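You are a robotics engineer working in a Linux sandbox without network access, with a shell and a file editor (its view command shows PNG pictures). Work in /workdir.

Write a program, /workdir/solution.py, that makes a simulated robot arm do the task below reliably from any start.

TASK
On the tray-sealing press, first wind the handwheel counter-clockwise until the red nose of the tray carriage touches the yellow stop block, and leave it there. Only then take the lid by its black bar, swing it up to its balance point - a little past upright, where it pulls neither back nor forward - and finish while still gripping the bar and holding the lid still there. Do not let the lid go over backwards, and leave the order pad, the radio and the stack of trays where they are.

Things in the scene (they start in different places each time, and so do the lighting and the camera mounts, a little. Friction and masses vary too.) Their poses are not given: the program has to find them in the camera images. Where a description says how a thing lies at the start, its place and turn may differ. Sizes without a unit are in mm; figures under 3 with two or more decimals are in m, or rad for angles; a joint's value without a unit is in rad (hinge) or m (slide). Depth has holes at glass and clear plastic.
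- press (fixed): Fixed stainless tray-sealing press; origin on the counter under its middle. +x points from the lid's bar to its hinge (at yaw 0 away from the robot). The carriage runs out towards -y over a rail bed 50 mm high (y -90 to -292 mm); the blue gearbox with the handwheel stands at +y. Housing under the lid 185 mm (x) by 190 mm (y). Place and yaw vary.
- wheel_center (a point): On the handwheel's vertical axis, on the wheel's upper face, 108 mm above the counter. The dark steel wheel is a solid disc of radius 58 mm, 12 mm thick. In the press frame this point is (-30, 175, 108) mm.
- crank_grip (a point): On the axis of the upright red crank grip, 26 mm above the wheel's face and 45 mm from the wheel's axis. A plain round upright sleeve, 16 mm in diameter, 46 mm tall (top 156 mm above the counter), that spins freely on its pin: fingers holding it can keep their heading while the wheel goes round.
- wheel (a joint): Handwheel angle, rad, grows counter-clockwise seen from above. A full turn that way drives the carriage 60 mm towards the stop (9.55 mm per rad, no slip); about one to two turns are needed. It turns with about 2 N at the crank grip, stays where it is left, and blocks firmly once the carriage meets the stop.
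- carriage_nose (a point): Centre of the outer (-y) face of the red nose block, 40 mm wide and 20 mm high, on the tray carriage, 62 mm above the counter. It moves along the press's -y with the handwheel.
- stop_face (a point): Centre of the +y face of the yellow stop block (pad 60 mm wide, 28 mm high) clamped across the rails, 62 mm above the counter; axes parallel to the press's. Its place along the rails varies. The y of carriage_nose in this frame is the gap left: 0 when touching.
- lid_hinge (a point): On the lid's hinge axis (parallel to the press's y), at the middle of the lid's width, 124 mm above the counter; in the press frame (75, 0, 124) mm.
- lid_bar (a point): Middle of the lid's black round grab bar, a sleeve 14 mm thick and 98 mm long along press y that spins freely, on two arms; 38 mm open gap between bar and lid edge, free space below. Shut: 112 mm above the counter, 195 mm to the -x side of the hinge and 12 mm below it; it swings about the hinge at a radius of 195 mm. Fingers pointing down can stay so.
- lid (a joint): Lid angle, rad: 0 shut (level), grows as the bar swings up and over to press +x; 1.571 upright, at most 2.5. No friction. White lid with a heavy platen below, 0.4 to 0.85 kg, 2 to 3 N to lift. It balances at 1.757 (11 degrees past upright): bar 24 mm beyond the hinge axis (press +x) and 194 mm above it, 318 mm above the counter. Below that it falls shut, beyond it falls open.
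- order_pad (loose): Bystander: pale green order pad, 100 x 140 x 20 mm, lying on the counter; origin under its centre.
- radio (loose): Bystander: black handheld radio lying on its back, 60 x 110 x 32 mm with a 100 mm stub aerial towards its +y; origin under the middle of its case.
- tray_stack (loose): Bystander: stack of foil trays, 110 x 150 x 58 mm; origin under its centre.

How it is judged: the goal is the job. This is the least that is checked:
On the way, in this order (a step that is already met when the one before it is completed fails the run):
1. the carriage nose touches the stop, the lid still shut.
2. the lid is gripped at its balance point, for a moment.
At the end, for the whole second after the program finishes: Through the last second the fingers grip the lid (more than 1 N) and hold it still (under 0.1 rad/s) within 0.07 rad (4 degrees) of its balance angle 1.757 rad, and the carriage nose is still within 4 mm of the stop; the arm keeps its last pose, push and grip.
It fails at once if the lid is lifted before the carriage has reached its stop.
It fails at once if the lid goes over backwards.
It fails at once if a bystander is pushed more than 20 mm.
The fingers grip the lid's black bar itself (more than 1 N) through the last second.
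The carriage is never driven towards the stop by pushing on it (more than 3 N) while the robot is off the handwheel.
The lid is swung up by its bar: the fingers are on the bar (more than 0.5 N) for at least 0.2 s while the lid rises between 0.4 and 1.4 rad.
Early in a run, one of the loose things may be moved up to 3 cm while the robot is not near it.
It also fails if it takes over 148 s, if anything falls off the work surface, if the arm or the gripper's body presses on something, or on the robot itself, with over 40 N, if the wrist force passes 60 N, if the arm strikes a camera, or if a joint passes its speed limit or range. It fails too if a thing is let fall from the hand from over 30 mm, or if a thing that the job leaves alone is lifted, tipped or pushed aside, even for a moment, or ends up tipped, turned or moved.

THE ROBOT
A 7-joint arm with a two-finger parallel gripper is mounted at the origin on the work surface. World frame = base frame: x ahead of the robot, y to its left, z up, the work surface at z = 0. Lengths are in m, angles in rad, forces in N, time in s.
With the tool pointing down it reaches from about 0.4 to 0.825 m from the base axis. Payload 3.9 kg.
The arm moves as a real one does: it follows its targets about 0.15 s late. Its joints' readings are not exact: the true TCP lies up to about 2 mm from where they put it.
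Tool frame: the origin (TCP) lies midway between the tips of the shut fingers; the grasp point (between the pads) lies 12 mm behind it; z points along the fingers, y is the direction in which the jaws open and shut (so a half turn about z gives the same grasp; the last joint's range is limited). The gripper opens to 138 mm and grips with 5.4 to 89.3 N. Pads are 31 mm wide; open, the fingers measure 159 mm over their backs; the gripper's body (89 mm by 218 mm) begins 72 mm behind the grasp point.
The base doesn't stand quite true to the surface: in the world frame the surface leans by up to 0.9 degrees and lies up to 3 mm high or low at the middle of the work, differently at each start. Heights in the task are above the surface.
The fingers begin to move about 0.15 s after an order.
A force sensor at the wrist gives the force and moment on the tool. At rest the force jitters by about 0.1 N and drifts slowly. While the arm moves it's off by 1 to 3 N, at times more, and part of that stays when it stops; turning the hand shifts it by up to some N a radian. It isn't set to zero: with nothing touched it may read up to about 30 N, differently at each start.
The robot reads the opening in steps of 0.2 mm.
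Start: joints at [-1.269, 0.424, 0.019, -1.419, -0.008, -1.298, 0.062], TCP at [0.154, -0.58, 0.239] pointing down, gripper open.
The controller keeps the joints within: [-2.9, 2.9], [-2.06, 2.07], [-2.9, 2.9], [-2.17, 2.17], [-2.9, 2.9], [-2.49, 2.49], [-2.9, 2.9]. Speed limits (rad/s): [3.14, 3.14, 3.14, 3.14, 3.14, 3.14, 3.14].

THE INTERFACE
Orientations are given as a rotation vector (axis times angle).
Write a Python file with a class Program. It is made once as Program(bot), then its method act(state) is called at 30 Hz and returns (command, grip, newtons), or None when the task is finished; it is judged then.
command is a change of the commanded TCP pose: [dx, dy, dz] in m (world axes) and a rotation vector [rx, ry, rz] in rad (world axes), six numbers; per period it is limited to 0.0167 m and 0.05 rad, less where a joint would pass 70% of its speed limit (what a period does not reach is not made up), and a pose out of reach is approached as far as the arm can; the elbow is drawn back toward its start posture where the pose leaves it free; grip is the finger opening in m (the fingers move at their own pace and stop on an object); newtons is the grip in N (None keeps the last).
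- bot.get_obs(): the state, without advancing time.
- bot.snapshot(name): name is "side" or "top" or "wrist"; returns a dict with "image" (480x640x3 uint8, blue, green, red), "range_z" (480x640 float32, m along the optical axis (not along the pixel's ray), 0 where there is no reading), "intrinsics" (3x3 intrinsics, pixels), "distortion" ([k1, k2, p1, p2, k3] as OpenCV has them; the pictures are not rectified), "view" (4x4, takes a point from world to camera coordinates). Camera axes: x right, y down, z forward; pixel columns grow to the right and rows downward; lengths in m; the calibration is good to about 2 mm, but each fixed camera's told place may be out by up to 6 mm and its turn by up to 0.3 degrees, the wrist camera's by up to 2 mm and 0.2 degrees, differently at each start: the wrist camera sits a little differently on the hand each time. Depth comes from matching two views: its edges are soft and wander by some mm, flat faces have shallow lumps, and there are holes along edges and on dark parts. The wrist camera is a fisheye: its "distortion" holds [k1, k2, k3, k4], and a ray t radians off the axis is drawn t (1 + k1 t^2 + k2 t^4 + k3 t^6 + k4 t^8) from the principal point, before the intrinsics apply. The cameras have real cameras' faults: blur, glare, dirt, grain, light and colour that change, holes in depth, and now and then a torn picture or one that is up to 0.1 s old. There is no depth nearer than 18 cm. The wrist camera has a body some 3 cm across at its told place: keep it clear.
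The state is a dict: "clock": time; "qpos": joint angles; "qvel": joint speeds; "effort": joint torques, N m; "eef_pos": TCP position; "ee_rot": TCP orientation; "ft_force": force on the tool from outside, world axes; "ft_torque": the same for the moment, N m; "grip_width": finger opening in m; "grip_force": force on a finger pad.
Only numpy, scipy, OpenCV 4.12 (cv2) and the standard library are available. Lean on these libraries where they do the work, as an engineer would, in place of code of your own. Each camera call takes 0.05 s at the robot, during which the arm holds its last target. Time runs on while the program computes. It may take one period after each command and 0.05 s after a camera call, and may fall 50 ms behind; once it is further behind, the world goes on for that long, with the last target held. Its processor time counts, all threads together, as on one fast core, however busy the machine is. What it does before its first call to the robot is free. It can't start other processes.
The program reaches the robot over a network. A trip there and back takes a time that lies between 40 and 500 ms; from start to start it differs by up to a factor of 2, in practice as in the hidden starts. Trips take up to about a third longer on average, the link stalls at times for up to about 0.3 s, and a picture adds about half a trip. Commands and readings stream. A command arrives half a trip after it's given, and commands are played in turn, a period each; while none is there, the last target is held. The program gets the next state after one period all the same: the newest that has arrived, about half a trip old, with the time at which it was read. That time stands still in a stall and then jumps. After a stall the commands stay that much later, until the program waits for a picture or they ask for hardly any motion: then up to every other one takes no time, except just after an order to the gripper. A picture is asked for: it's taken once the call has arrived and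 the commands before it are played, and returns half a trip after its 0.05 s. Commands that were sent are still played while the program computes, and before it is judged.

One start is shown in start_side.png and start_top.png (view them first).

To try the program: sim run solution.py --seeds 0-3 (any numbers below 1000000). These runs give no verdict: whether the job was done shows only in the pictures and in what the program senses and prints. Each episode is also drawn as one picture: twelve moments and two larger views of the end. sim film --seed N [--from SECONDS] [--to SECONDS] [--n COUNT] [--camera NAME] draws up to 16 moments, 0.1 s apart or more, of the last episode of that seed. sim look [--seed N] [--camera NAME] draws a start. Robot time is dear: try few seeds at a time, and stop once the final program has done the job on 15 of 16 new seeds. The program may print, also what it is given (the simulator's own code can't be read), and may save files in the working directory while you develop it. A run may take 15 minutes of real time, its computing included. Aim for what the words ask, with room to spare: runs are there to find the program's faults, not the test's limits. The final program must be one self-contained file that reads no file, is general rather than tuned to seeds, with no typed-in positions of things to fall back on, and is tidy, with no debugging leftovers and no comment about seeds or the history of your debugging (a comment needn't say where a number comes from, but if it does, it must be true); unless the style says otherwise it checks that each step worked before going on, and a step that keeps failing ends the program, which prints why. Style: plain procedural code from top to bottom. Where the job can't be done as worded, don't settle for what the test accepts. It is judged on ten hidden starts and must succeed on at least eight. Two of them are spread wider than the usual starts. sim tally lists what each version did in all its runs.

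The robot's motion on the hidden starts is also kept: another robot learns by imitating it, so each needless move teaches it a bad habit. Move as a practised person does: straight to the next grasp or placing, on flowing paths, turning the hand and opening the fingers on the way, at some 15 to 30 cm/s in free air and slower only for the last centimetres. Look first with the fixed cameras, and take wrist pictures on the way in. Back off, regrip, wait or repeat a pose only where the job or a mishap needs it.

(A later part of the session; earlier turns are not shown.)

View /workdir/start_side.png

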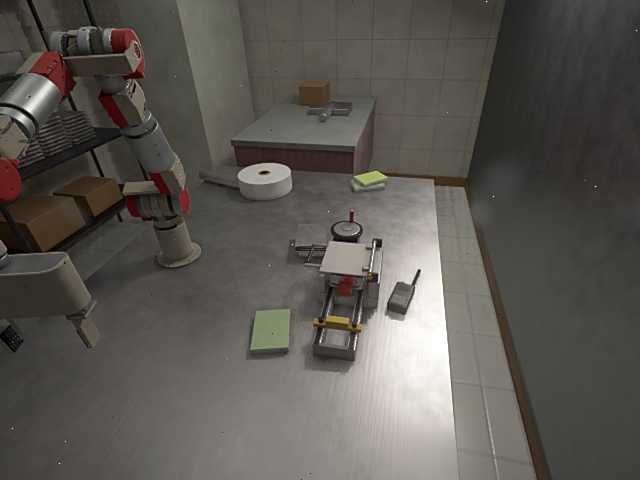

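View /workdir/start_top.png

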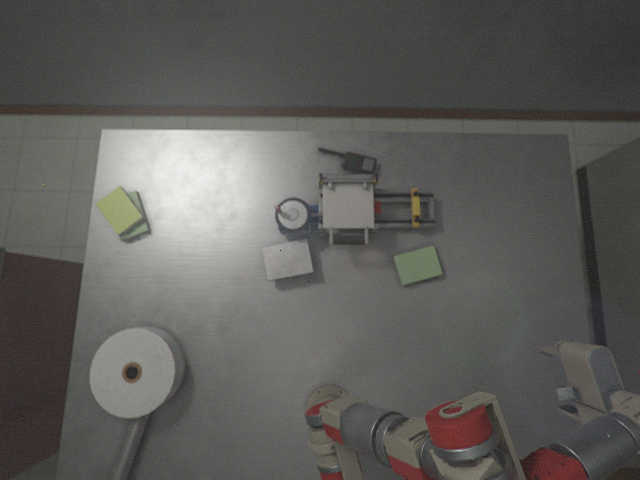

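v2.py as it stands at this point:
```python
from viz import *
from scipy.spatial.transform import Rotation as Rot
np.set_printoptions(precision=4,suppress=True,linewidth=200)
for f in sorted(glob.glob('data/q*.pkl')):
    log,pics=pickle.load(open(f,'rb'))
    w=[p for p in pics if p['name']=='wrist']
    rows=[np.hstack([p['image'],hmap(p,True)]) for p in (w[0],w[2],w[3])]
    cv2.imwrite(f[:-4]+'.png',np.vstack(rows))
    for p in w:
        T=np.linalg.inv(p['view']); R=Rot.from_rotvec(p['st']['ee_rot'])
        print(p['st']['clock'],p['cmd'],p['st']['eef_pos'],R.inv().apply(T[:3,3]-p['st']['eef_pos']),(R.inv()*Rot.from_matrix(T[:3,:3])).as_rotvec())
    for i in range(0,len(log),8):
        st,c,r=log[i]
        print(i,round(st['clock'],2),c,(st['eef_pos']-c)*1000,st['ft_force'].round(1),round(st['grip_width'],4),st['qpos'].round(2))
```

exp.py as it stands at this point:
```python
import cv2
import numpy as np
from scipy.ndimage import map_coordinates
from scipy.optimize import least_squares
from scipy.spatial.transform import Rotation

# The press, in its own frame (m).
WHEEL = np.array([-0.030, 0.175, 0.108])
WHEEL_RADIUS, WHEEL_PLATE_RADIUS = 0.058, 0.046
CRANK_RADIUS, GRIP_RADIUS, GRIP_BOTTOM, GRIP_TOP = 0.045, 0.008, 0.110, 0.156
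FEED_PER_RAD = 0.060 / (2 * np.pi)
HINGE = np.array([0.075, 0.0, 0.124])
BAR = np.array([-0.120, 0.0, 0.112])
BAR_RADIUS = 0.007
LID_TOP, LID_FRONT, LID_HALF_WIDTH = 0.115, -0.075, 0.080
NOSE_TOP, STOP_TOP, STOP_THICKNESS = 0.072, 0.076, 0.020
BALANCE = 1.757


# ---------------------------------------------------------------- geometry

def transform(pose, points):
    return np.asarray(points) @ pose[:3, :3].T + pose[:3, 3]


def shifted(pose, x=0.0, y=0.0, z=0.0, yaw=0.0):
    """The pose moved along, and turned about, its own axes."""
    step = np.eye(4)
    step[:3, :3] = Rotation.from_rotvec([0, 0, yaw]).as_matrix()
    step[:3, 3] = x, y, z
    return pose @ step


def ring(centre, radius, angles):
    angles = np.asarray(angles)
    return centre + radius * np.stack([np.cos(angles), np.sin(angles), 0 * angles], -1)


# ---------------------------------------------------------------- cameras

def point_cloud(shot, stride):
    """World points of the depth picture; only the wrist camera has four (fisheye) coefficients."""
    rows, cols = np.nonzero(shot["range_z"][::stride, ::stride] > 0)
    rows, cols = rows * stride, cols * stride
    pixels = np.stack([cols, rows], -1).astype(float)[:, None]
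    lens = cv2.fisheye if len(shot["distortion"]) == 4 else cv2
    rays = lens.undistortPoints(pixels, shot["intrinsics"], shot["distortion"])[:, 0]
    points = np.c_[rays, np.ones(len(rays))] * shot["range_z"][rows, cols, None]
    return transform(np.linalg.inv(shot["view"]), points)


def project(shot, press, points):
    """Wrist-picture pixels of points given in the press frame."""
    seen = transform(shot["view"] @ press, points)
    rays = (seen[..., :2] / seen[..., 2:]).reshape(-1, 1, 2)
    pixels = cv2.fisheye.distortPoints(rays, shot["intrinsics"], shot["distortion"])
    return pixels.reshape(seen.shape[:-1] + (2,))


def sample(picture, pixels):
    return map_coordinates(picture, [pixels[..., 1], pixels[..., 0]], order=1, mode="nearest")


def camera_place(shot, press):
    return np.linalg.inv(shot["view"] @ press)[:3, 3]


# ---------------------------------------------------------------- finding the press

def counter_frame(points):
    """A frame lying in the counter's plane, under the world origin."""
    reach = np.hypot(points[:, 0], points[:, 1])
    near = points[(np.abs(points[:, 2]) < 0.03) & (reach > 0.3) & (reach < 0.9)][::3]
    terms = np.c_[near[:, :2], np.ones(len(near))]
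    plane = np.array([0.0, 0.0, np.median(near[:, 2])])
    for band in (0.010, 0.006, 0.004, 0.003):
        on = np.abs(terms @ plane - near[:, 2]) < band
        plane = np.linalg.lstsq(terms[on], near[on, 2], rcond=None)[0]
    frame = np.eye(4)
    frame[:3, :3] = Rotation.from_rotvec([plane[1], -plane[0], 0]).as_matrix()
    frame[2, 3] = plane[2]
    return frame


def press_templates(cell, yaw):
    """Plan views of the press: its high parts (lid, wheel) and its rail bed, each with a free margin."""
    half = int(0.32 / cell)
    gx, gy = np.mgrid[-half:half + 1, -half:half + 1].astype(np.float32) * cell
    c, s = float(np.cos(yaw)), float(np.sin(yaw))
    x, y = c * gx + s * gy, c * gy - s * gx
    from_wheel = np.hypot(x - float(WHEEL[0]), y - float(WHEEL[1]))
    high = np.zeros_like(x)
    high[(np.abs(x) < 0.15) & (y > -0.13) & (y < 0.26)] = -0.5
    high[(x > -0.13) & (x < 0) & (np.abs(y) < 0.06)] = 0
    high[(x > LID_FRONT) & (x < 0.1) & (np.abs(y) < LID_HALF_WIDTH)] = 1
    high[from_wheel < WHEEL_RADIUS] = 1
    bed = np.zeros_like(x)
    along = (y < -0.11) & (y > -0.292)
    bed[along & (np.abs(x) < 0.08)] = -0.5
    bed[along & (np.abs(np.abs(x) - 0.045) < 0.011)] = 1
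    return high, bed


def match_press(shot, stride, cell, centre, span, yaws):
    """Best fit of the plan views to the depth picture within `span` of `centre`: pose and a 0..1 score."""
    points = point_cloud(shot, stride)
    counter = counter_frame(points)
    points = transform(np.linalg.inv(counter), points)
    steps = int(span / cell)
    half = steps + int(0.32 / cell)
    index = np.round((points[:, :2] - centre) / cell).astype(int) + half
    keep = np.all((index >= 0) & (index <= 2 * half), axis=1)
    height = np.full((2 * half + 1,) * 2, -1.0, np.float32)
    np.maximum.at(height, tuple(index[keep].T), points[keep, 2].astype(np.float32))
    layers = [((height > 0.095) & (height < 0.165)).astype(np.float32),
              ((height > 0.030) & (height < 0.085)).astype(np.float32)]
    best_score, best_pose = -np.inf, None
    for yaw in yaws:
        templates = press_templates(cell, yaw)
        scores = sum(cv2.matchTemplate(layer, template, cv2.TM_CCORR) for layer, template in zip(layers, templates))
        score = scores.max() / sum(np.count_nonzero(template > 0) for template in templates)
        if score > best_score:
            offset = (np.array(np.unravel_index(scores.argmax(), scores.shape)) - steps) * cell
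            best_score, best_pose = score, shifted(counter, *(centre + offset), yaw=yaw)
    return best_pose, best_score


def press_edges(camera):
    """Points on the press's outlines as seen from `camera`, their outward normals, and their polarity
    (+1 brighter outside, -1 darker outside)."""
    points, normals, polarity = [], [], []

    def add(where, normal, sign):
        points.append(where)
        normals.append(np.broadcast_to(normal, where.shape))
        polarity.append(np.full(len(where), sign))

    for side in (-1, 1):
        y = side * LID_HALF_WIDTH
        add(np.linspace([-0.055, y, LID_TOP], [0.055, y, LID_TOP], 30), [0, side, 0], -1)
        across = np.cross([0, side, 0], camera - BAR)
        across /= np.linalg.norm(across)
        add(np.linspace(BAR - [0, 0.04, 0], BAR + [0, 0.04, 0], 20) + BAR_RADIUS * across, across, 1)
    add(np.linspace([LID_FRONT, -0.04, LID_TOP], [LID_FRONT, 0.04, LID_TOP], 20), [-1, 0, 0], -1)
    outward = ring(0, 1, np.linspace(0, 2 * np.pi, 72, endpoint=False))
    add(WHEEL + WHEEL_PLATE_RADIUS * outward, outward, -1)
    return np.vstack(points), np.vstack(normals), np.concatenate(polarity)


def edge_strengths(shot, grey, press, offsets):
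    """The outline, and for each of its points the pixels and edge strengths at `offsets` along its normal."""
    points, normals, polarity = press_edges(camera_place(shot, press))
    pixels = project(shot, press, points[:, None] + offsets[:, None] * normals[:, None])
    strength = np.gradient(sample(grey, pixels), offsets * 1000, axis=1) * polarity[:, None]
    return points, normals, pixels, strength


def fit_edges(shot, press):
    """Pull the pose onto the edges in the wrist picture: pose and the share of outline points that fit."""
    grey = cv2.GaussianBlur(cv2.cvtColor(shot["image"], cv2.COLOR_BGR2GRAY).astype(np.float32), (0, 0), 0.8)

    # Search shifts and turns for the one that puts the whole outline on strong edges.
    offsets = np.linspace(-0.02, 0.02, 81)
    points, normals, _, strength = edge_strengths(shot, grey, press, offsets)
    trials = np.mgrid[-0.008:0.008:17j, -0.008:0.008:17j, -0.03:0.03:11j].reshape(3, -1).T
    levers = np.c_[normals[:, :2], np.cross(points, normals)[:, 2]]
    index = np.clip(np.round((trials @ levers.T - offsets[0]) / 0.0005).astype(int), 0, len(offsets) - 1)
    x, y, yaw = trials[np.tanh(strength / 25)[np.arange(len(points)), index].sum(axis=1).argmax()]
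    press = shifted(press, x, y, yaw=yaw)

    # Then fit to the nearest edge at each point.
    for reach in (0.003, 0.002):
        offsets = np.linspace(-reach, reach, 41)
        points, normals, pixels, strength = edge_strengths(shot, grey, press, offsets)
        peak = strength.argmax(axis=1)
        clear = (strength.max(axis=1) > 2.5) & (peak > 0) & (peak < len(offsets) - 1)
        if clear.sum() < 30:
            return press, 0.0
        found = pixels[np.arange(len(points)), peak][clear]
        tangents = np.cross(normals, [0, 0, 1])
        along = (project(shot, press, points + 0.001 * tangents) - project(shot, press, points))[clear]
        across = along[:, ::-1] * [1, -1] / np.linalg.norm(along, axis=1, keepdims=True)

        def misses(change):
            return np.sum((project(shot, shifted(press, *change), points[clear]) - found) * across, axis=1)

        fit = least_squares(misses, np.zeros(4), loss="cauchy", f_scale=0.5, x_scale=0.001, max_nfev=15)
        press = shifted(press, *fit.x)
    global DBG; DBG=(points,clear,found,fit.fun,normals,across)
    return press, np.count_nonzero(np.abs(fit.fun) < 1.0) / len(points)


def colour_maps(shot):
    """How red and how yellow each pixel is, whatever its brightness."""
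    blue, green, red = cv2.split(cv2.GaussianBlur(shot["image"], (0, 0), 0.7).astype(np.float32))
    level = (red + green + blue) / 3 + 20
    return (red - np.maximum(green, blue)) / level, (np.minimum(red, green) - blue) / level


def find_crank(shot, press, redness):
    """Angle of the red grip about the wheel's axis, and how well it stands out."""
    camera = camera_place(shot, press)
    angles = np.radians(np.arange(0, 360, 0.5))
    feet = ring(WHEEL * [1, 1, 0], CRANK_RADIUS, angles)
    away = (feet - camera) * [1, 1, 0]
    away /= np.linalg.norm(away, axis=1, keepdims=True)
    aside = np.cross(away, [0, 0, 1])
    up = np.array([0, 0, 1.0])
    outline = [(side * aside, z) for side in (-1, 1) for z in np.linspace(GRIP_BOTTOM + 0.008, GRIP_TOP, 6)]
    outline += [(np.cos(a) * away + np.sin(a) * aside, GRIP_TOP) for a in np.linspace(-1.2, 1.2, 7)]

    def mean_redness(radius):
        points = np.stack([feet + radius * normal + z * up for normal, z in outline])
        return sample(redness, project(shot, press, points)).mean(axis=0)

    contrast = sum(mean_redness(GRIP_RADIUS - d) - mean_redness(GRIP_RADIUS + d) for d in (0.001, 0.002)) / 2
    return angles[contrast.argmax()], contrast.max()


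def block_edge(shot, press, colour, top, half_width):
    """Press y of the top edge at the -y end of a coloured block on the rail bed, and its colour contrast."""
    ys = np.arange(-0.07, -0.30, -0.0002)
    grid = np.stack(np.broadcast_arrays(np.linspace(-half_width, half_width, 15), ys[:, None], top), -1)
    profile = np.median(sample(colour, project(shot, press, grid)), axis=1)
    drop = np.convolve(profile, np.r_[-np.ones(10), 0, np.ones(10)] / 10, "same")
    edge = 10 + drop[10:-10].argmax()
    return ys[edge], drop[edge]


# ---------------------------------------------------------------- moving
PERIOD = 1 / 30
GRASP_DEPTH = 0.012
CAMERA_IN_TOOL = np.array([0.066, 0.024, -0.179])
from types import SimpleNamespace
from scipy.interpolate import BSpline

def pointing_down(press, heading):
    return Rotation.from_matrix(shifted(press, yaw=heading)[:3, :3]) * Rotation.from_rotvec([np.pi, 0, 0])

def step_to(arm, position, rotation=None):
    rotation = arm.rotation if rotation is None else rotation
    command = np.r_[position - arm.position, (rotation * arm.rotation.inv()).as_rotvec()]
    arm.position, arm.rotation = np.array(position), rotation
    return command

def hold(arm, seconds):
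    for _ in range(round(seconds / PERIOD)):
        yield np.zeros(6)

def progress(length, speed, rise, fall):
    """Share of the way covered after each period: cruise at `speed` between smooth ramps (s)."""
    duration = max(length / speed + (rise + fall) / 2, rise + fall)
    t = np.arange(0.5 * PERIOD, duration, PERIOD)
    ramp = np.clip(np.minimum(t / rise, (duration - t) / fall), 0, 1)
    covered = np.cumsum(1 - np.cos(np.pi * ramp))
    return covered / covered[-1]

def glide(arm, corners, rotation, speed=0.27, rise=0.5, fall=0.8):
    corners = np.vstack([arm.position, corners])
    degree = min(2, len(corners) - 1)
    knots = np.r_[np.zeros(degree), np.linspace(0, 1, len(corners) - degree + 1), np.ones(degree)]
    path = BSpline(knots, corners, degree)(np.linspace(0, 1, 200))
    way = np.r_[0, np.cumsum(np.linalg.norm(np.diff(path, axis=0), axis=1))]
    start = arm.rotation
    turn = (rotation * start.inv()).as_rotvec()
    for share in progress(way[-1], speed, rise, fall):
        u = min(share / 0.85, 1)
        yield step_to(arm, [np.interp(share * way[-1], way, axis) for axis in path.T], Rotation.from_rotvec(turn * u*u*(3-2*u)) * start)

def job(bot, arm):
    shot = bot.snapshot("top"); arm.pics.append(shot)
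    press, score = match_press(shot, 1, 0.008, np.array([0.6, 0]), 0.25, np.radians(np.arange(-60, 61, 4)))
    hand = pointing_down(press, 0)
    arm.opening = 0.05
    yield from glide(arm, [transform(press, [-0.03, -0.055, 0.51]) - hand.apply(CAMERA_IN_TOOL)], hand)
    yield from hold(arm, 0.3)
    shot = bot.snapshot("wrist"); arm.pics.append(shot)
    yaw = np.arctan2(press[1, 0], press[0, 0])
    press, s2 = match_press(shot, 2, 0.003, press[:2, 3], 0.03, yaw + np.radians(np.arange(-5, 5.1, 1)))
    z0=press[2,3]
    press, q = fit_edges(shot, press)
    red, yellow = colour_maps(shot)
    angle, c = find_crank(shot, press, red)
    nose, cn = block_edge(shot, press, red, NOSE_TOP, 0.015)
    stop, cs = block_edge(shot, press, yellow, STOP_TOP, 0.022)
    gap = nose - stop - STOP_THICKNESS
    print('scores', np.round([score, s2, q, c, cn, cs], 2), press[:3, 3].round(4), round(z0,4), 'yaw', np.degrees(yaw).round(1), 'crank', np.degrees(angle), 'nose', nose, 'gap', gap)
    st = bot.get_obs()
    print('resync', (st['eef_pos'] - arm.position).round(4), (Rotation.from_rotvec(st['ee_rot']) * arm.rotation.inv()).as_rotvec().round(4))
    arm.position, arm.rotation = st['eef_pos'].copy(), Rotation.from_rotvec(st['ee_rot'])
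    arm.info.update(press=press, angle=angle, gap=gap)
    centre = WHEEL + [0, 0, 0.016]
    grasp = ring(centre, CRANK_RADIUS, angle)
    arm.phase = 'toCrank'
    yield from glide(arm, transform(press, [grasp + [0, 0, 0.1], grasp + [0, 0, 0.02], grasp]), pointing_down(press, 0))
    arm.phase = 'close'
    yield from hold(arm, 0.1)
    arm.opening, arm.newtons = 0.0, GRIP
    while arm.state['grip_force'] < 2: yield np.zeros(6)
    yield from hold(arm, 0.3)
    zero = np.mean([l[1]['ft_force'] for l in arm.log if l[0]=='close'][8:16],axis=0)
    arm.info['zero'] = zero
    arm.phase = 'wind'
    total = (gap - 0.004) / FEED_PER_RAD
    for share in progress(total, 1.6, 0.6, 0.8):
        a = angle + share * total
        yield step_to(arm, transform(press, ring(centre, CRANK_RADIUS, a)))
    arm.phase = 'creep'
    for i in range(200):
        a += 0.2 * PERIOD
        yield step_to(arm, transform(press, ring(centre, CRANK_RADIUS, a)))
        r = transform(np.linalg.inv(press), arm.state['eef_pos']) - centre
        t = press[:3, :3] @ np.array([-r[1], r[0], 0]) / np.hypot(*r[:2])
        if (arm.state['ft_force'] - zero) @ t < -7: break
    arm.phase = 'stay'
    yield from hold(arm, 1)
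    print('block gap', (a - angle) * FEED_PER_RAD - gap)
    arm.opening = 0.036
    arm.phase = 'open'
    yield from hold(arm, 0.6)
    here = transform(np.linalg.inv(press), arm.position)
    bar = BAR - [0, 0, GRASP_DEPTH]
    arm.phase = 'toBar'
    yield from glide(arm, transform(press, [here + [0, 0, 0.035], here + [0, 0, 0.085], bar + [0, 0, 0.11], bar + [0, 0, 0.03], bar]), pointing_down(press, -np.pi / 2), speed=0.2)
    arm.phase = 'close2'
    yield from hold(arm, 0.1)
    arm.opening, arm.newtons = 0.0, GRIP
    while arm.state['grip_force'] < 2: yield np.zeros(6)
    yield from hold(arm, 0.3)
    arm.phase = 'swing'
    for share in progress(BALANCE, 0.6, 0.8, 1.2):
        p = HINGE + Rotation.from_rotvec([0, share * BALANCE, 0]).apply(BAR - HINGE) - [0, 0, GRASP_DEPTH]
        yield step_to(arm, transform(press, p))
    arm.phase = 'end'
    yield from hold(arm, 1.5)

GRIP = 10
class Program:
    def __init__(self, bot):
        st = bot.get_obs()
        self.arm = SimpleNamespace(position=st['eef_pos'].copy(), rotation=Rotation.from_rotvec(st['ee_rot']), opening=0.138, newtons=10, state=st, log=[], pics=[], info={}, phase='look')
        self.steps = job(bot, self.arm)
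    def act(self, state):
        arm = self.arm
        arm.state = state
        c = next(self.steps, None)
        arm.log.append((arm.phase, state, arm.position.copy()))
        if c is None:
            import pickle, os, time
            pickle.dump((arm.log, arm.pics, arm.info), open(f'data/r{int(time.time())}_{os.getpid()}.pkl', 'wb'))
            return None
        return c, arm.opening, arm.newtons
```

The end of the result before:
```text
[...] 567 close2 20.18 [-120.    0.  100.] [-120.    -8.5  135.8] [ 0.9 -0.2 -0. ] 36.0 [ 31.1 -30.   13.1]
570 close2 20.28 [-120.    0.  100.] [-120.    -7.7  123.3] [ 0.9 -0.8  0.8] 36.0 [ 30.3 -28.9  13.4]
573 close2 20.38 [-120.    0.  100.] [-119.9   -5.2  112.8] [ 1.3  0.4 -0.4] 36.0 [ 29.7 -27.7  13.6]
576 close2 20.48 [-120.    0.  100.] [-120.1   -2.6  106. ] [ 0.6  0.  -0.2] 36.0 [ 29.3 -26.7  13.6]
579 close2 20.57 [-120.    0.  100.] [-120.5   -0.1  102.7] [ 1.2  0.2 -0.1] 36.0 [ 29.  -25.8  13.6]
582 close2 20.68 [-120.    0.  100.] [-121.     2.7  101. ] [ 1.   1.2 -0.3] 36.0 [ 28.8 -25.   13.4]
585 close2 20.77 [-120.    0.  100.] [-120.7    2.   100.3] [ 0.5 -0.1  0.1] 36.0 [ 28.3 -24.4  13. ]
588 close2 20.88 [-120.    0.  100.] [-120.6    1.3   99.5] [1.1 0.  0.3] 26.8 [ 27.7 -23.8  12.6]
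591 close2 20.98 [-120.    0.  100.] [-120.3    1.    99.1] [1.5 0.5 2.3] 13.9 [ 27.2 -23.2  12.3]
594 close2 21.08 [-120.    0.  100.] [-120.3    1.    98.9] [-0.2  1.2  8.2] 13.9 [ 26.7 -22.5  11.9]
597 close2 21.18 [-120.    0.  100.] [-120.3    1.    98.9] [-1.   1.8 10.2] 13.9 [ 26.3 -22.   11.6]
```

```bash
cd /workdir; python3 - <<'E'
import pickle,glob,numpy as np
from scipy.spatial.transform import Rotation as Ro
np.set_printoptions(precision=4,suppress=True)
for f in sorted(glob.glob('data/q*.pkl')):
    log,pics=pickle.load(open(f,'rb'))
    s0=log[0][0]; s,c,r=log[-1]
    R0=Ro.from_rotvec(s0['ee_rot']); D=Ro.from_rotvec(r)*R0.inv()
    N=D.inv()*Ro.from_rotvec(s['ee_rot'])
    print(s0['eef_pos']+s['eef_pos']-c, N.as_euler('xyz'), R0.as_euler('xyz'))
E
cat > solution.py <<'E'
"""Tray-sealing press: wind the carriage to its stop, then hold the lid at its balance point.

The press is found roughly in a fixed camera's depth picture and exactly in one wrist picture
taken on the way in. Each step is a generator that yields one pose change per control period.
"""
from collections import deque
from types import SimpleNamespace

import cv2
import numpy as np
from scipy.ndimage import map_coordinates
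from scipy.optimize import least_squares
from scipy.spatial.transform import Rotation

# The press, in its own frame (m, rad).
WHEEL = np.array([-0.030, 0.175, 0.108])
WHEEL_RADIUS, WHEEL_PLATE_RADIUS = 0.058, 0.046
CRANK_RADIUS = 0.045
GRIP_RADIUS, GRIP_BOTTOM, GRIP_TOP = 0.008, 0.110, 0.156
FEED_PER_RAD = 0.060 / (2 * np.pi)
HINGE = np.array([0.075, 0.0, 0.124])
BAR = np.array([-0.120, 0.0, 0.112])
BAR_RADIUS = 0.007
LID_TOP, LID_FRONT, LID_HALF_WIDTH = 0.115, -0.075, 0.080
NOSE_TOP, STOP_TOP, STOP_THICKNESS = 0.072, 0.076, 0.0215
BALANCE_ANGLE = 1.757

# The robot.
PERIOD = 1 / 30
HOME = np.array([0.154, -0.580, 0.239])  # the controller's first target; the arm starts some mm off it
CAMERA_IN_TOOL = np.array([0.066, 0.024, -0.179])
WORK_CENTRE, WORK_SPAN = np.array([0.6, 0.0]), 0.28  # the part of the counter that is searched

# How the job is done. Places and headings are in the press frame.
VIEWPOINTS = ([-0.030, -0.055, 0.51], [-0.060, -0.080, 0.55], [0.000, -0.070, 0.54])
CRANK_HEADING, BAR_HEADING = -np.pi / 4, -np.pi / 2
CRANK_TIP_HEIGHT = 0.124
BAR_TIP = BAR - [0, 0, 0.015]
CRANK_OPENING, BAR_OPENING = 0.050, 0.038
GRIP_NEWTONS = 10.0
WIND_SPEED, CREEP_SPEED, WIND_ACCELERATION = 2.2, 0.25, 2.5  # rad/s, rad/s, rad/s^2
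BLOCK_NEWTONS = 7.0
TRIES = 3


class Failure(Exception):
    """A step kept failing."""


# ---------------------------------------------------------------- geometry

def transform(pose, points):
    return np.asarray(points) @ pose[:3, :3].T + pose[:3, 3]


def shifted(pose, x=0.0, y=0.0, z=0.0, yaw=0.0):
    """The pose moved along, and turned about, its own axes."""
    step = np.eye(4)
    step[:3, :3] = Rotation.from_rotvec([0, 0, yaw]).as_matrix()
    step[:3, 3] = x, y, z
    return pose @ step


def radial(angles):
    """Level unit vectors at the given angles."""
    return np.stack([np.cos(angles), np.sin(angles), np.zeros_like(angles)], -1)


def pointing_down(frame, heading):
    return Rotation.from_matrix(shifted(frame, yaw=heading)[:3, :3]) * Rotation.from_rotvec([np.pi, 0, 0])


# ---------------------------------------------------------------- cameras

def point_cloud(shot, stride):
    """World points of a depth picture. Only the wrist camera has four (fisheye) coefficients."""
    rows, cols = np.array(np.nonzero(shot["range_z"][::stride, ::stride] > 0)) * stride
    if len(rows) == 0:
        return np.empty((0, 3))
    pixels = np.stack([cols, rows], -1).astype(float)[:, None]
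    lens = cv2.fisheye if len(shot["distortion"]) == 4 else cv2
    rays = lens.undistortPoints(pixels, shot["intrinsics"], shot["distortion"])[:, 0]
    points = np.c_[rays, np.ones(len(rays))] * shot["range_z"][rows, cols, None]
    return transform(np.linalg.inv(shot["view"]), points)


def project(shot, press, points):
    """Wrist-picture pixels of points given in the press frame."""
    seen = transform(shot["view"] @ press, points)
    rays = (seen[..., :2] / seen[..., 2:]).reshape(-1, 1, 2)
    pixels = cv2.fisheye.distortPoints(rays, shot["intrinsics"], shot["distortion"])
    return pixels.reshape(seen.shape[:-1] + (2,))


def sample(picture, pixels):
    return map_coordinates(picture, [pixels[..., 1], pixels[..., 0]], order=1, mode="nearest")


def camera_place(shot, press):
    return np.linalg.inv(shot["view"] @ press)[:3, 3]


# ---------------------------------------------------------------- the press in a depth picture

def counter_frame(points):
    """A frame in the counter's plane under the world origin, or None if too little of it is seen."""
    near = points[(np.abs(points[:, 2]) < 0.03) & (np.abs(points[:, :2] - WORK_CENTRE).max(axis=1) < WORK_SPAN)]
    if len(near) < 500:
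        return None
    terms = np.c_[near[:, :2], np.ones(len(near))]
    plane = np.array([0.0, 0.0, np.median(near[:, 2])])
    for band in (0.010, 0.006, 0.004, 0.003):
        on = np.abs(terms @ plane - near[:, 2]) < band
        plane = np.linalg.lstsq(terms[on], near[on, 2], rcond=None)[0]
    frame = np.eye(4)
    frame[:3, :3] = Rotation.from_rotvec([plane[1], -plane[0], 0]).as_matrix()
    frame[2, 3] = plane[2]
    return frame


def plan_views(half, cell, yaw):
    """Templates of the press's high parts (lid, wheel) and of its rails: 1 on them, negative around them."""
    grid_x, grid_y = np.mgrid[-half:half + 1, -half:half + 1] * cell
    x = np.cos(yaw) * grid_x + np.sin(yaw) * grid_y
    y = np.cos(yaw) * grid_y - np.sin(yaw) * grid_x
    high, rails = np.zeros((2,) + x.shape, np.float32)
    high[(np.abs(x) < 0.15) & (y > -0.13) & (y < 0.26)] = -0.5
    high[(x > -0.13) & (x < 0) & (np.abs(y) < 0.06)] = 0
    high[(x > LID_FRONT) & (x < 0.1) & (np.abs(y) < LID_HALF_WIDTH)] = 1
    high[np.hypot(x - WHEEL[0], y - WHEEL[1]) < WHEEL_RADIUS] = 1
    bed = (y < -0.11) & (y > -0.292)
    rails[bed & (np.abs(x) < 0.08)] = -0.5
    rails[bed & (np.abs(np.abs(x) - 0.045) < 0.011)] = 1
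    return high, rails


def match_press(points, cell, centre, span, yaws):
    """The press pose within `span` of `centre` that fits the points best, and its score (at most 1)."""
    counter = counter_frame(points)
    if counter is None:
        return None, 0.0
    points = transform(np.linalg.inv(counter), points)
    steps, template_half = int(span / cell), int(0.32 / cell)
    half = steps + template_half
    index = np.round((points[:, :2] - centre) / cell).astype(int) + half
    inside = np.all((index >= 0) & (index <= 2 * half), axis=1)
    height = np.zeros((2 * half + 1, 2 * half + 1))
    np.maximum.at(height, tuple(index[inside].T), points[inside, 2])
    layers = [np.float32((height > low) & (height < high)) for low, high in ((0.095, 0.165), (0.030, 0.085))]
    best_pose, best_score = None, 0.0
    for yaw in yaws:
        templates = plan_views(template_half, cell, yaw)
        scores = sum(cv2.matchTemplate(layer, view, cv2.TM_CCORR) for layer, view in zip(layers, templates))
        score = scores.max() / sum(np.count_nonzero(view > 0) for view in templates)
        if score > best_score:
            offset = (np.array(np.unravel_index(scores.argmax(), scores.shape)) - steps) * cell
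            best_pose, best_score = shifted(counter, *(centre + offset), yaw=yaw), score
    return best_pose, best_score


def find_press(bot):
    """Rough press pose from the top camera; more pictures are added while holes spoil the match."""
    points = np.empty((0, 3))
    for camera, enough in (("top", 0.55), ("side", 0.45), ("top", 0.35)):
        points = np.vstack([points, point_cloud(bot.snapshot(camera), 1)])
        press, score = match_press(points, 0.008, WORK_CENTRE, WORK_SPAN, np.radians(np.arange(-72, 73, 4)))
        if score > enough:
            return press
    raise Failure("the fixed cameras do not show the press")


# ---------------------------------------------------------------- the press in a wrist picture

def outline(camera):
    """Points on the edges of lid, bar and wheel plate as seen from `camera`, with normals towards the darker side."""
    rim = radial(np.linspace(0, 2 * np.pi, 72, endpoint=False))
    edges = [(WHEEL + WHEEL_PLATE_RADIUS * rim, rim),
             (np.linspace([LID_FRONT, -0.04, LID_TOP], [LID_FRONT, 0.04, LID_TOP], 20), [-1, 0, 0])]
    for side in (-1, 1):
        y = side * LID_HALF_WIDTH
        edges.append((np.linspace([-0.055, y, LID_TOP], [0.055, y, LID_TOP], 30), [0, side, 0]))
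        across = np.cross([0, side, 0], camera - BAR)
        across /= np.linalg.norm(across)
        edges.append((np.linspace(BAR - [0, 0.04, 0], BAR + [0, 0.04, 0], 20) + BAR_RADIUS * across, -across))
    return (np.vstack([points for points, _ in edges]),
            np.vstack([np.broadcast_to(normals, points.shape) for points, normals in edges]))


def edge_profiles(shot, grey, press, offsets):
    """The outline and, at `offsets` along each normal, the pixel and how fast it darkens there (per mm)."""
    points, normals = outline(camera_place(shot, press))
    pixels = project(shot, press, points[:, None] + offsets[:, None] * normals[:, None])
    return points, normals, pixels, -np.gradient(sample(grey, pixels), offsets * 1000, axis=1)


def fit_outline(shot, press):
    """Pull the pose onto the picture's edges; also gives the share of the outline that then fits."""
    grey = cv2.GaussianBlur(np.float32(cv2.cvtColor(shot["image"], cv2.COLOR_BGR2GRAY)), (0, 0), 0.8)

    # First the shift and turn that put the whole outline on the strongest edges.
    offsets = np.linspace(-0.02, 0.02, 81)
    points, normals, _, strength = edge_profiles(shot, grey, press, offsets)
    trials = np.mgrid[-0.01:0.01:21j, -0.01:0.01:21j, -0.036:0.036:13j].reshape(3, -1).T
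    moves = trials @ np.c_[normals[:, :2], np.cross(points, normals)[:, 2]].T
    index = np.round((moves - offsets[0]) / (offsets[1] - offsets[0])).astype(int).clip(0, len(offsets) - 1)
    x, y, yaw = trials[np.tanh(strength / 25)[np.arange(len(points)), index].sum(axis=1).argmax()]
    press = shifted(press, x, y, yaw=yaw)

    # Then least squares on each point's distance from the edge beside it.
    for reach in (0.003, 0.002):
        offsets = np.linspace(-reach, reach, 41)
        points, normals, pixels, strength = edge_profiles(shot, grey, press, offsets)
        peak = strength.argmax(axis=1)
        clear = (strength.max(axis=1) > 2.5) & (peak > 0) & (peak < len(offsets) - 1)
        if clear.sum() < 30:
            return press, 0.0
        points, normals, found = points[clear], normals[clear], pixels[clear, peak[clear]]
        along = project(shot, press, points + np.cross(normals, [0, 0, 0.001])) - project(shot, press, points)
        across = along[:, ::-1] * [1, -1] / np.linalg.norm(along, axis=1, keepdims=True)

        def misses(change):
            return np.sum((project(shot, shifted(press, *change), points) - found) * across, axis=1)

        fit = least_squares(misses, np.zeros(4), loss="cauchy", f_scale=0.5, x_scale=0.001, max_nfev=15)
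        press = shifted(press, *fit.x)
    return press, np.count_nonzero(np.abs(fit.fun) < 1.0) / len(clear)


def colour_maps(shot):
    """How red and how yellow each pixel is, whatever its brightness."""
    blue, green, red = cv2.split(cv2.GaussianBlur(np.float32(shot["image"]), (0, 0), 0.7))
    level = (red + green + blue) / 3 + 20
    return (red - np.maximum(green, blue)) / level, (np.minimum(red, green) - blue) / level


def find_crank(shot, press, redness):
    """The wheel angle at which the grip's silhouette stands out most in red, and by how much."""
    angles = np.radians(np.arange(0, 360, 0.5))
    feet = WHEEL * [1, 1, 0] + CRANK_RADIUS * radial(angles)
    away = (feet - camera_place(shot, press)) * [1, 1, 0]
    away /= np.linalg.norm(away, axis=1, keepdims=True)
    aside = np.cross(away, [0, 0, 1])
    silhouette = [(side * aside, z) for side in (-1, 1) for z in np.linspace(GRIP_BOTTOM + 0.008, GRIP_TOP, 6)]
    silhouette += [(np.cos(a) * away + np.sin(a) * aside, GRIP_TOP) for a in np.linspace(-1.2, 1.2, 7)]

    def redness_at(radius):
        points = np.stack([feet + radius * normal + [0, 0, z] for normal, z in silhouette])
        return sample(redness, project(shot, press, points)).mean(axis=0)

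    contrast = np.mean([redness_at(GRIP_RADIUS - d) - redness_at(GRIP_RADIUS + d) for d in (0.001, 0.002)], axis=0)
    return angles[contrast.argmax()], contrast.max()


def block_end(shot, press, colour, top, half_width, y_from, y_to):
    """Press y of the outer (-y) top edge of a coloured block between the rails, and its contrast."""
    ys = np.arange(y_from, y_to, -0.0002)
    grid = np.stack(np.broadcast_arrays(np.linspace(-half_width, half_width, 15), ys[:, None], top), -1)
    profile = np.median(sample(colour, project(shot, press, grid)), axis=1)
    drop = np.correlate(profile, np.r_[np.ones(10), 0, -np.ones(10)] / 10)
    return ys[10 + drop.argmax()], drop.max()


def read_wrist_picture(shot, rough):
    """Exact press pose, crank angle and gap left to the stop; None if the picture is not clear."""
    yaws = np.arctan2(rough[1, 0], rough[0, 0]) + np.radians(np.arange(-6, 7, 1.5))
    matched, _ = match_press(point_cloud(shot, 2), 0.003, rough[:2, 3], 0.03, yaws)
    fits = [fit_outline(shot, start) for start in (matched, rough) if start is not None]
    press, share = max(fits, key=lambda fit: fit[1])
    redness, yellowness = colour_maps(shot)
    crank, crank_contrast = find_crank(shot, press, redness)
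    stop_back, stop_contrast = block_end(shot, press, yellowness, STOP_TOP, 0.022, -0.12, -0.30)
    stop = stop_back + STOP_THICKNESS
    nose, nose_contrast = block_end(shot, press, redness, NOSE_TOP, 0.015, -0.075, stop - 0.006)
    if share < 0.5 or min(crank_contrast, stop_contrast) < 0.05:
        return None
    if nose_contrast < 0.06:
        nose = -LID_HALF_WIDTH  # hidden under the lid, so the gap is at least this long
    return SimpleNamespace(press=press, crank=crank, gap=nose - stop)


# ---------------------------------------------------------------- moving

def ease(t, start, end):
    """Minimum-jerk rise from 0 to 1 between two times."""
    u = np.clip((t - start) / (end - start), 0, 1)
    return u ** 3 * (10 - 15 * u + 6 * u * u)


def ticks(duration):
    return np.arange(1, np.ceil(duration / PERIOD) + 1) * PERIOD


def target(arm, position, rotation=None):
    """The command that takes the arm's target to this pose."""
    rotation = arm.rotation if rotation is None else rotation
    command = np.r_[position - arm.position, (rotation * arm.rotation.inv()).as_rotvec()]
    arm.position, arm.rotation = position, rotation
    return command


def hold(seconds):
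    for _ in ticks(seconds):
        yield np.zeros(6)


def travel(arm, goal, rotation, lift=0.0, sink=0.0):
    """One flowing move in three overlapping strokes: up by `lift`, across while turning, down by `sink`."""
    start, start_rotation = arm.position, arm.rotation
    up, down = np.array([0, 0, lift]), np.array([0, 0, -sink])
    across = goal - start - up - down
    turn = (rotation * start_rotation.inv()).as_rotvec()
    leave = 0.45 if lift else 0.0
    arrive = leave + max(0.8 + np.linalg.norm(across) / 0.27, 1.5 * np.linalg.norm(turn))
    for t in ticks(arrive + (0.6 if sink else 0.0)):
        share = ease(t, leave, arrive)
        position = start + up * ease(t, 0, 0.8) + across * share + down * ease(t, arrive - 0.7, arrive + 0.6)
        yield target(arm, position, Rotation.from_rotvec(turn * share) * start_rotation)


def holds(arm, thickness):
    return arm.state["grip_force"] > GRIP_NEWTONS / 2 and abs(arm.state["grip_width"] - thickness) < 0.004


def close_on(arm, thickness):
    """Shut the fingers. Returns the wrist force just before they touched, or None if they missed."""
    arm.opening = 0.0
    free = deque([arm.state["ft_force"]], maxlen=7)
    for _ in ticks(2.5):
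        yield np.zeros(6)
        if holds(arm, thickness):
            return np.median(free, axis=0)
        if arm.state["grip_width"] > thickness + 0.01:
            free.append(arm.state["ft_force"])
    return None


# ---------------------------------------------------------------- the steps of the job

def survey(bot, arm, press, lift):
    """Go over the press and measure it in a wrist picture; an unclear one is retaken from elsewhere."""
    hand = pointing_down(press, 0)
    for viewpoint in VIEWPOINTS:
        yield from travel(arm, transform(press, viewpoint) - hand.apply(CAMERA_IN_TOOL), hand, lift=lift)
        yield from hold(0.2)
        scene = read_wrist_picture(bot.snapshot("wrist"), press)
        if scene is not None:
            return scene
        lift = 0.0
    raise Failure("the wrist camera does not show the press, its crank and its stop clearly")


def wind(arm, scene, force_zero):
    """Crank counter-clockwise until the wheel blocks. Returns the carriage's travel, or None if it never does."""
    press, world_to_press = scene.press, np.linalg.inv(scene.press)
    centre = np.r_[WHEEL[:2], CRANK_TIP_HEIGHT]
    expected = scene.crank + scene.gap / FEED_PER_RAD
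    angle = actual = scene.crank
    speed = 0.0
    recent = deque(maxlen=7)
    while angle < expected + 3.0:
        # Brisk for most of the way, creeping over the last millimetre of the gap.
        brisk_left = max(expected - 0.001 / FEED_PER_RAD - angle, 0.0)
        braking = np.sqrt(CREEP_SPEED ** 2 + 2 * WIND_ACCELERATION * brisk_left)
        speed = min(speed + WIND_ACCELERATION * PERIOD, WIND_SPEED, braking)
        angle += speed * PERIOD
        yield target(arm, transform(press, centre + CRANK_RADIUS * radial(angle)))
        if arm.state["grip_width"] < GRIP_RADIUS:
            return None

        # The crank forces the hand onto the true circle, so the centre is corrected towards that.
        spoke = transform(world_to_press, arm.state["eef_pos"]) - centre
        turned = (np.arctan2(spoke[1], spoke[0]) - actual + np.pi) % (2 * np.pi) - np.pi
        actual += turned
        centre += min(abs(turned), 0.2) * (np.hypot(*spoke[:2]) - CRANK_RADIUS) * radial(actual)

        # Blocked: the crank pushes back and has stopped going round.
        drag = (force_zero - arm.state["ft_force"]) @ press[:3, :3] @ radial(actual + np.pi / 2)
        if not recent or arm.state["clock"] > recent[-1][0]:
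            recent.append((arm.state["clock"], actual, drag))
        times, angles, drags = np.transpose(recent)
        stalled = len(recent) == recent.maxlen and angles[-1] - angles[0] < 0.6 * speed * (times[-1] - times[0])
        if stalled and drags[-3:].min() > BLOCK_NEWTONS:
            # Ease off the push, so that the hand does not spring forward when it lets go.
            for t in ticks(0.3):
                eased = angle + (actual - angle) * ease(t, 0, 0.3)
                yield target(arm, transform(press, centre + CRANK_RADIUS * radial(eased)))
            return (actual - scene.crank) * FEED_PER_RAD
    return None


def run_carriage_to_stop(bot, arm, scene):
    """Wind until the wheel blocks where the measured gap says it should; otherwise look again."""
    for _ in range(TRIES):
        arm.opening = CRANK_OPENING
        grasp = np.r_[WHEEL[:2], CRANK_TIP_HEIGHT] + CRANK_RADIUS * radial(scene.crank)
        yield from travel(arm, transform(scene.press, grasp), pointing_down(scene.press, CRANK_HEADING), sink=0.08)
        force_zero = yield from close_on(arm, 2 * GRIP_RADIUS)
        fed = None
        if force_zero is not None:
            fed = yield from wind(arm, scene, force_zero)
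        arm.opening = BAR_OPENING
        yield from hold(0.2)
        if fed is not None and abs(fed - scene.gap) < 0.005:
            return scene
        print("The wheel did not block where the gap should end; looking again.")
        scene = yield from survey(bot, arm, scene.press, lift=0.06)
        if fed is not None and scene.gap < 0.003:
            return scene
    raise Failure("the carriage could not be wound up to its stop")


def swing(arm, press):
    """Carry the bar round the hinge to the balance point. True if it is then held still there."""
    start, grasp = arm.position, arm.state["eef_pos"]
    duration = 3.2
    for t in ticks(duration):
        lid = Rotation.from_rotvec([0, BALANCE_ANGLE * ease(t, 0, duration), 0])
        arc = press[:3, :3] @ (lid.apply(BAR - HINGE) - (BAR - HINGE))
        yield target(arm, start + (grasp - start) * ease(t, 0, 0.8) + arc)
        if arm.state["grip_width"] < BAR_RADIUS:
            return False
    recent = deque(maxlen=8)
    for _ in ticks(4.0):
        yield np.zeros(6)
        recent.append(arm.state["eef_pos"])
        there = np.linalg.norm(recent[-1] - arm.position) < 0.006
        if there and len(recent) == recent.maxlen and np.ptp(recent, axis=0).max() < 0.001:
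            return holds(arm, 2 * BAR_RADIUS)
    if holds(arm, 2 * BAR_RADIUS):
        raise Failure("the arm holds the lid but does not come to rest at the balance point")
    return False


def balance_lid(bot, arm, scene):
    """Take the bar from above, one finger in the gap behind it, and swing the lid up."""
    for _ in range(TRIES):
        low = arm.position[2] < transform(scene.press, WHEEL)[2] + 0.08
        yield from travel(arm, transform(scene.press, BAR_TIP), pointing_down(scene.press, BAR_HEADING),
                          lift=0.06 if low else 0.0, sink=0.08)
        force_zero = yield from close_on(arm, 2 * BAR_RADIUS)
        if force_zero is not None and (yield from swing(arm, scene.press)):
            return
        print("The bar is not in the fingers; looking again.")
        arm.opening = BAR_OPENING
        yield from hold(0.2)
        scene = yield from survey(bot, arm, scene.press, lift=0.06)
    raise Failure("the lid's bar could not be gripped and held")


def job(bot, arm):
    try:
        press = find_press(bot)
        arm.opening = CRANK_OPENING
        scene = yield from survey(bot, arm, press, lift=0.0)
        scene = yield from run_carriage_to_stop(bot, arm, scene)
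        yield from balance_lid(bot, arm, scene)
        print("Done: the carriage is at its stop and the lid is held at its balance point.")
    except Failure as failure:
        print(f"Stopped: {failure}.")


class Program:
    def __init__(self, bot):
        state = bot.get_obs()
        heading = Rotation.from_rotvec(state["ee_rot"]).as_euler("xyz")[2]
        self.arm = SimpleNamespace(state=state, position=HOME, rotation=pointing_down(np.eye(4), heading),
                                   opening=state["grip_width"])
        self.steps = job(bot, self.arm)

    def act(self, state):
        self.arm.state = state
        command = next(self.steps, None)
        return None if command is None else (command, self.arm.opening, GRIP_NEWTONS)
E
cat > devtail.py <<'E'


import pickle, os, time
_L=dict(log=[],pics=[],info={},phase='look')
def _wrapf(name,after):
    f=globals()[name]
    def g(*a,**k):
        r=f(*a,**k); after(r,*a); return r
    globals()[name]=g
def _wrapg(name,before,after=lambda *a:None):
    f=globals()[name]
    def g(*a,**k):
        before(*a); r=yield from f(*a,**k); after(r,*a); return r
    globals()[name]=g
_o=[]
_wrapf('match_press',lambda r,*a:_o.append(f'match {r[1]:.2f}'))
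_wrapf('fit_outline',lambda r,*a:_o.append(f'fit {r[1]:.2f}'))
_wrapf('find_crank',lambda r,*a:_o.append(f'crank {np.degrees(r[0]):.0f} {r[1]:.2f}'))
_wrapf('block_end',lambda r,*a:_o.append(f'blk {r[0]:.4f} {r[1]:.2f}'))
def _rw(r,*a):
    print(' | '.join(_o)); _o.clear()
    if r:
        print('press',r.press[:3,3].round(4),'yaw %.1f gap %.4f'%(np.degrees(np.arctan2(r.press[1,0],r.press[0,0])),r.gap)); _L['info'].setdefault('press',r.press); _L['info'].setdefault('angle',r.crank);_L['info'].setdefault('gap',r.gap)
_wrapf('read_wrist_picture',_rw)
def _ph(p): _L['phase']=p
_wrapg('close_on',lambda arm,t:_ph('close' if t>.015 else 'close2'),lambda r,arm,t:(_L['info'].setdefault('zero',r),print('grasp off',((arm.state['eef_pos']-arm.position)@_L['info']['press'][:3,:3]*1e3).round(1),'w',round(arm.state['grip_width'],4))))
_wrapg('wind',lambda *a:_ph('wind'),lambda r,arm,sc,z:(_ph('open'),print('fed-gap',None if r is None else round((r-sc.gap)*1e3,2))))
_wrapg('balance_lid',lambda *a:_ph('toBar'))
_wrapg('swing',lambda *a:_ph('swing'),lambda r,arm,p:print('end off',((arm.state['eef_pos']-arm.position)@p[:3,:3]*1e3).round(1),'vs vision',((arm.state['eef_pos']-p[:3,3])@p[:3,:3]*1e3-[99.3,0,302.9]).round(1)))
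class _Bot:
    def __init__(s,b): s.b=b
    def get_obs(s): return s.b.get_obs()
    def snapshot(s,n):
        p=s.b.snapshot(n); _L['pics'].append(dict(p,name=n)); return p
_P=Program
class Program(_P):
    def __init__(s,bot): _P.__init__(s,_Bot(bot))
    def act(s,st):
        r=_P.act(s,st); _L['log'].append((_L['phase'],st,s.arm.position.copy()))
        if r is None:
            f=f'data/r{int(time.time())}_{os.getpid()}.pkl'; print(f)
            pickle.dump((_L['log'],_L['pics'],_L['info']),open(f,'wb'))
        return r
E
cat solution.py devtail.py > exp.py; sim run exp.py --seeds 1,5 || sim run exp.py --seeds 4-5
```

```text
[ 0.1541 -0.5798  0.2385] [-3.1415 -0.0001 -1.3109] [-3.1345  0.0087 -1.3018]
[ 0.1542 -0.5798  0.2385] [-3.1416 -0.0001 -1.3107] [-3.1353  0.0148 -1.314 ]
seed 1: ran (24.47 s, 0.18 s of it while the program computed)
  peaks (forces smoothed over 0.04 s; joint_speed as a share of its limit): {'wrist_N': 18.53, 'joint_speed': 0.4}
  printed:
    match 0.62 | match 0.88 | fit 0.90 | fit 0.97 | crank 64 0.21 | blk -0.2292 0.17 | blk -0.1076 0.23
    press [ 0.5837  0.0177 -0.0032] yaw 13.0 gap 0.1001
    grasp off [ 1.   1.3 -0.6] w 0.0158
    fed-gap -1.77
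    grasp off [ 1.1  0.8 -0.7] w 0.0137
    end off [ 0.3  0.2 -0.3] vs vision [ 1.5  1.  -1. ]
    Done: the carriage is at its stop and the lid is held at its balance point.
    data/r1799223497_5556.pkl
seed 5: ran (25.04 s, 0.31 s of it while the program computed)
  peaks (forces smoothed over 0.04 s; joint_speed as a share of its limit): {'wrist_N': 17.89, 'joint_speed': 0.37}
  printed:
    match 0.41 | match 0.64 | match 0.87 | fit 0.83 | fit 0.83 | crank 4 0.21 | blk -0.2290 0.18 | blk -0.0972 0.29
    press [ 5.275e-01  1.396e-01 -4.000e-04] yaw -6.0 gap 0.1103
    grasp off [ 0.5  0.4 -0.6] w 0.0158
    fed-gap 0.07
    grasp off [-2.7  0.1 -0.8] w 0.015
    end off [ 0.1 -2.  -1. ] vs vision [-2.5 -2.  -1.8]
    Done: the carriage is at its stop and the lid is held at its balance point.
    data/r1799223498_5557.pkl
seed 1 drawn, picture: /workdir/pics/film_8_1.png
seed 5 drawn, picture: /workdir/pics/film_8_5.png
2 run
```

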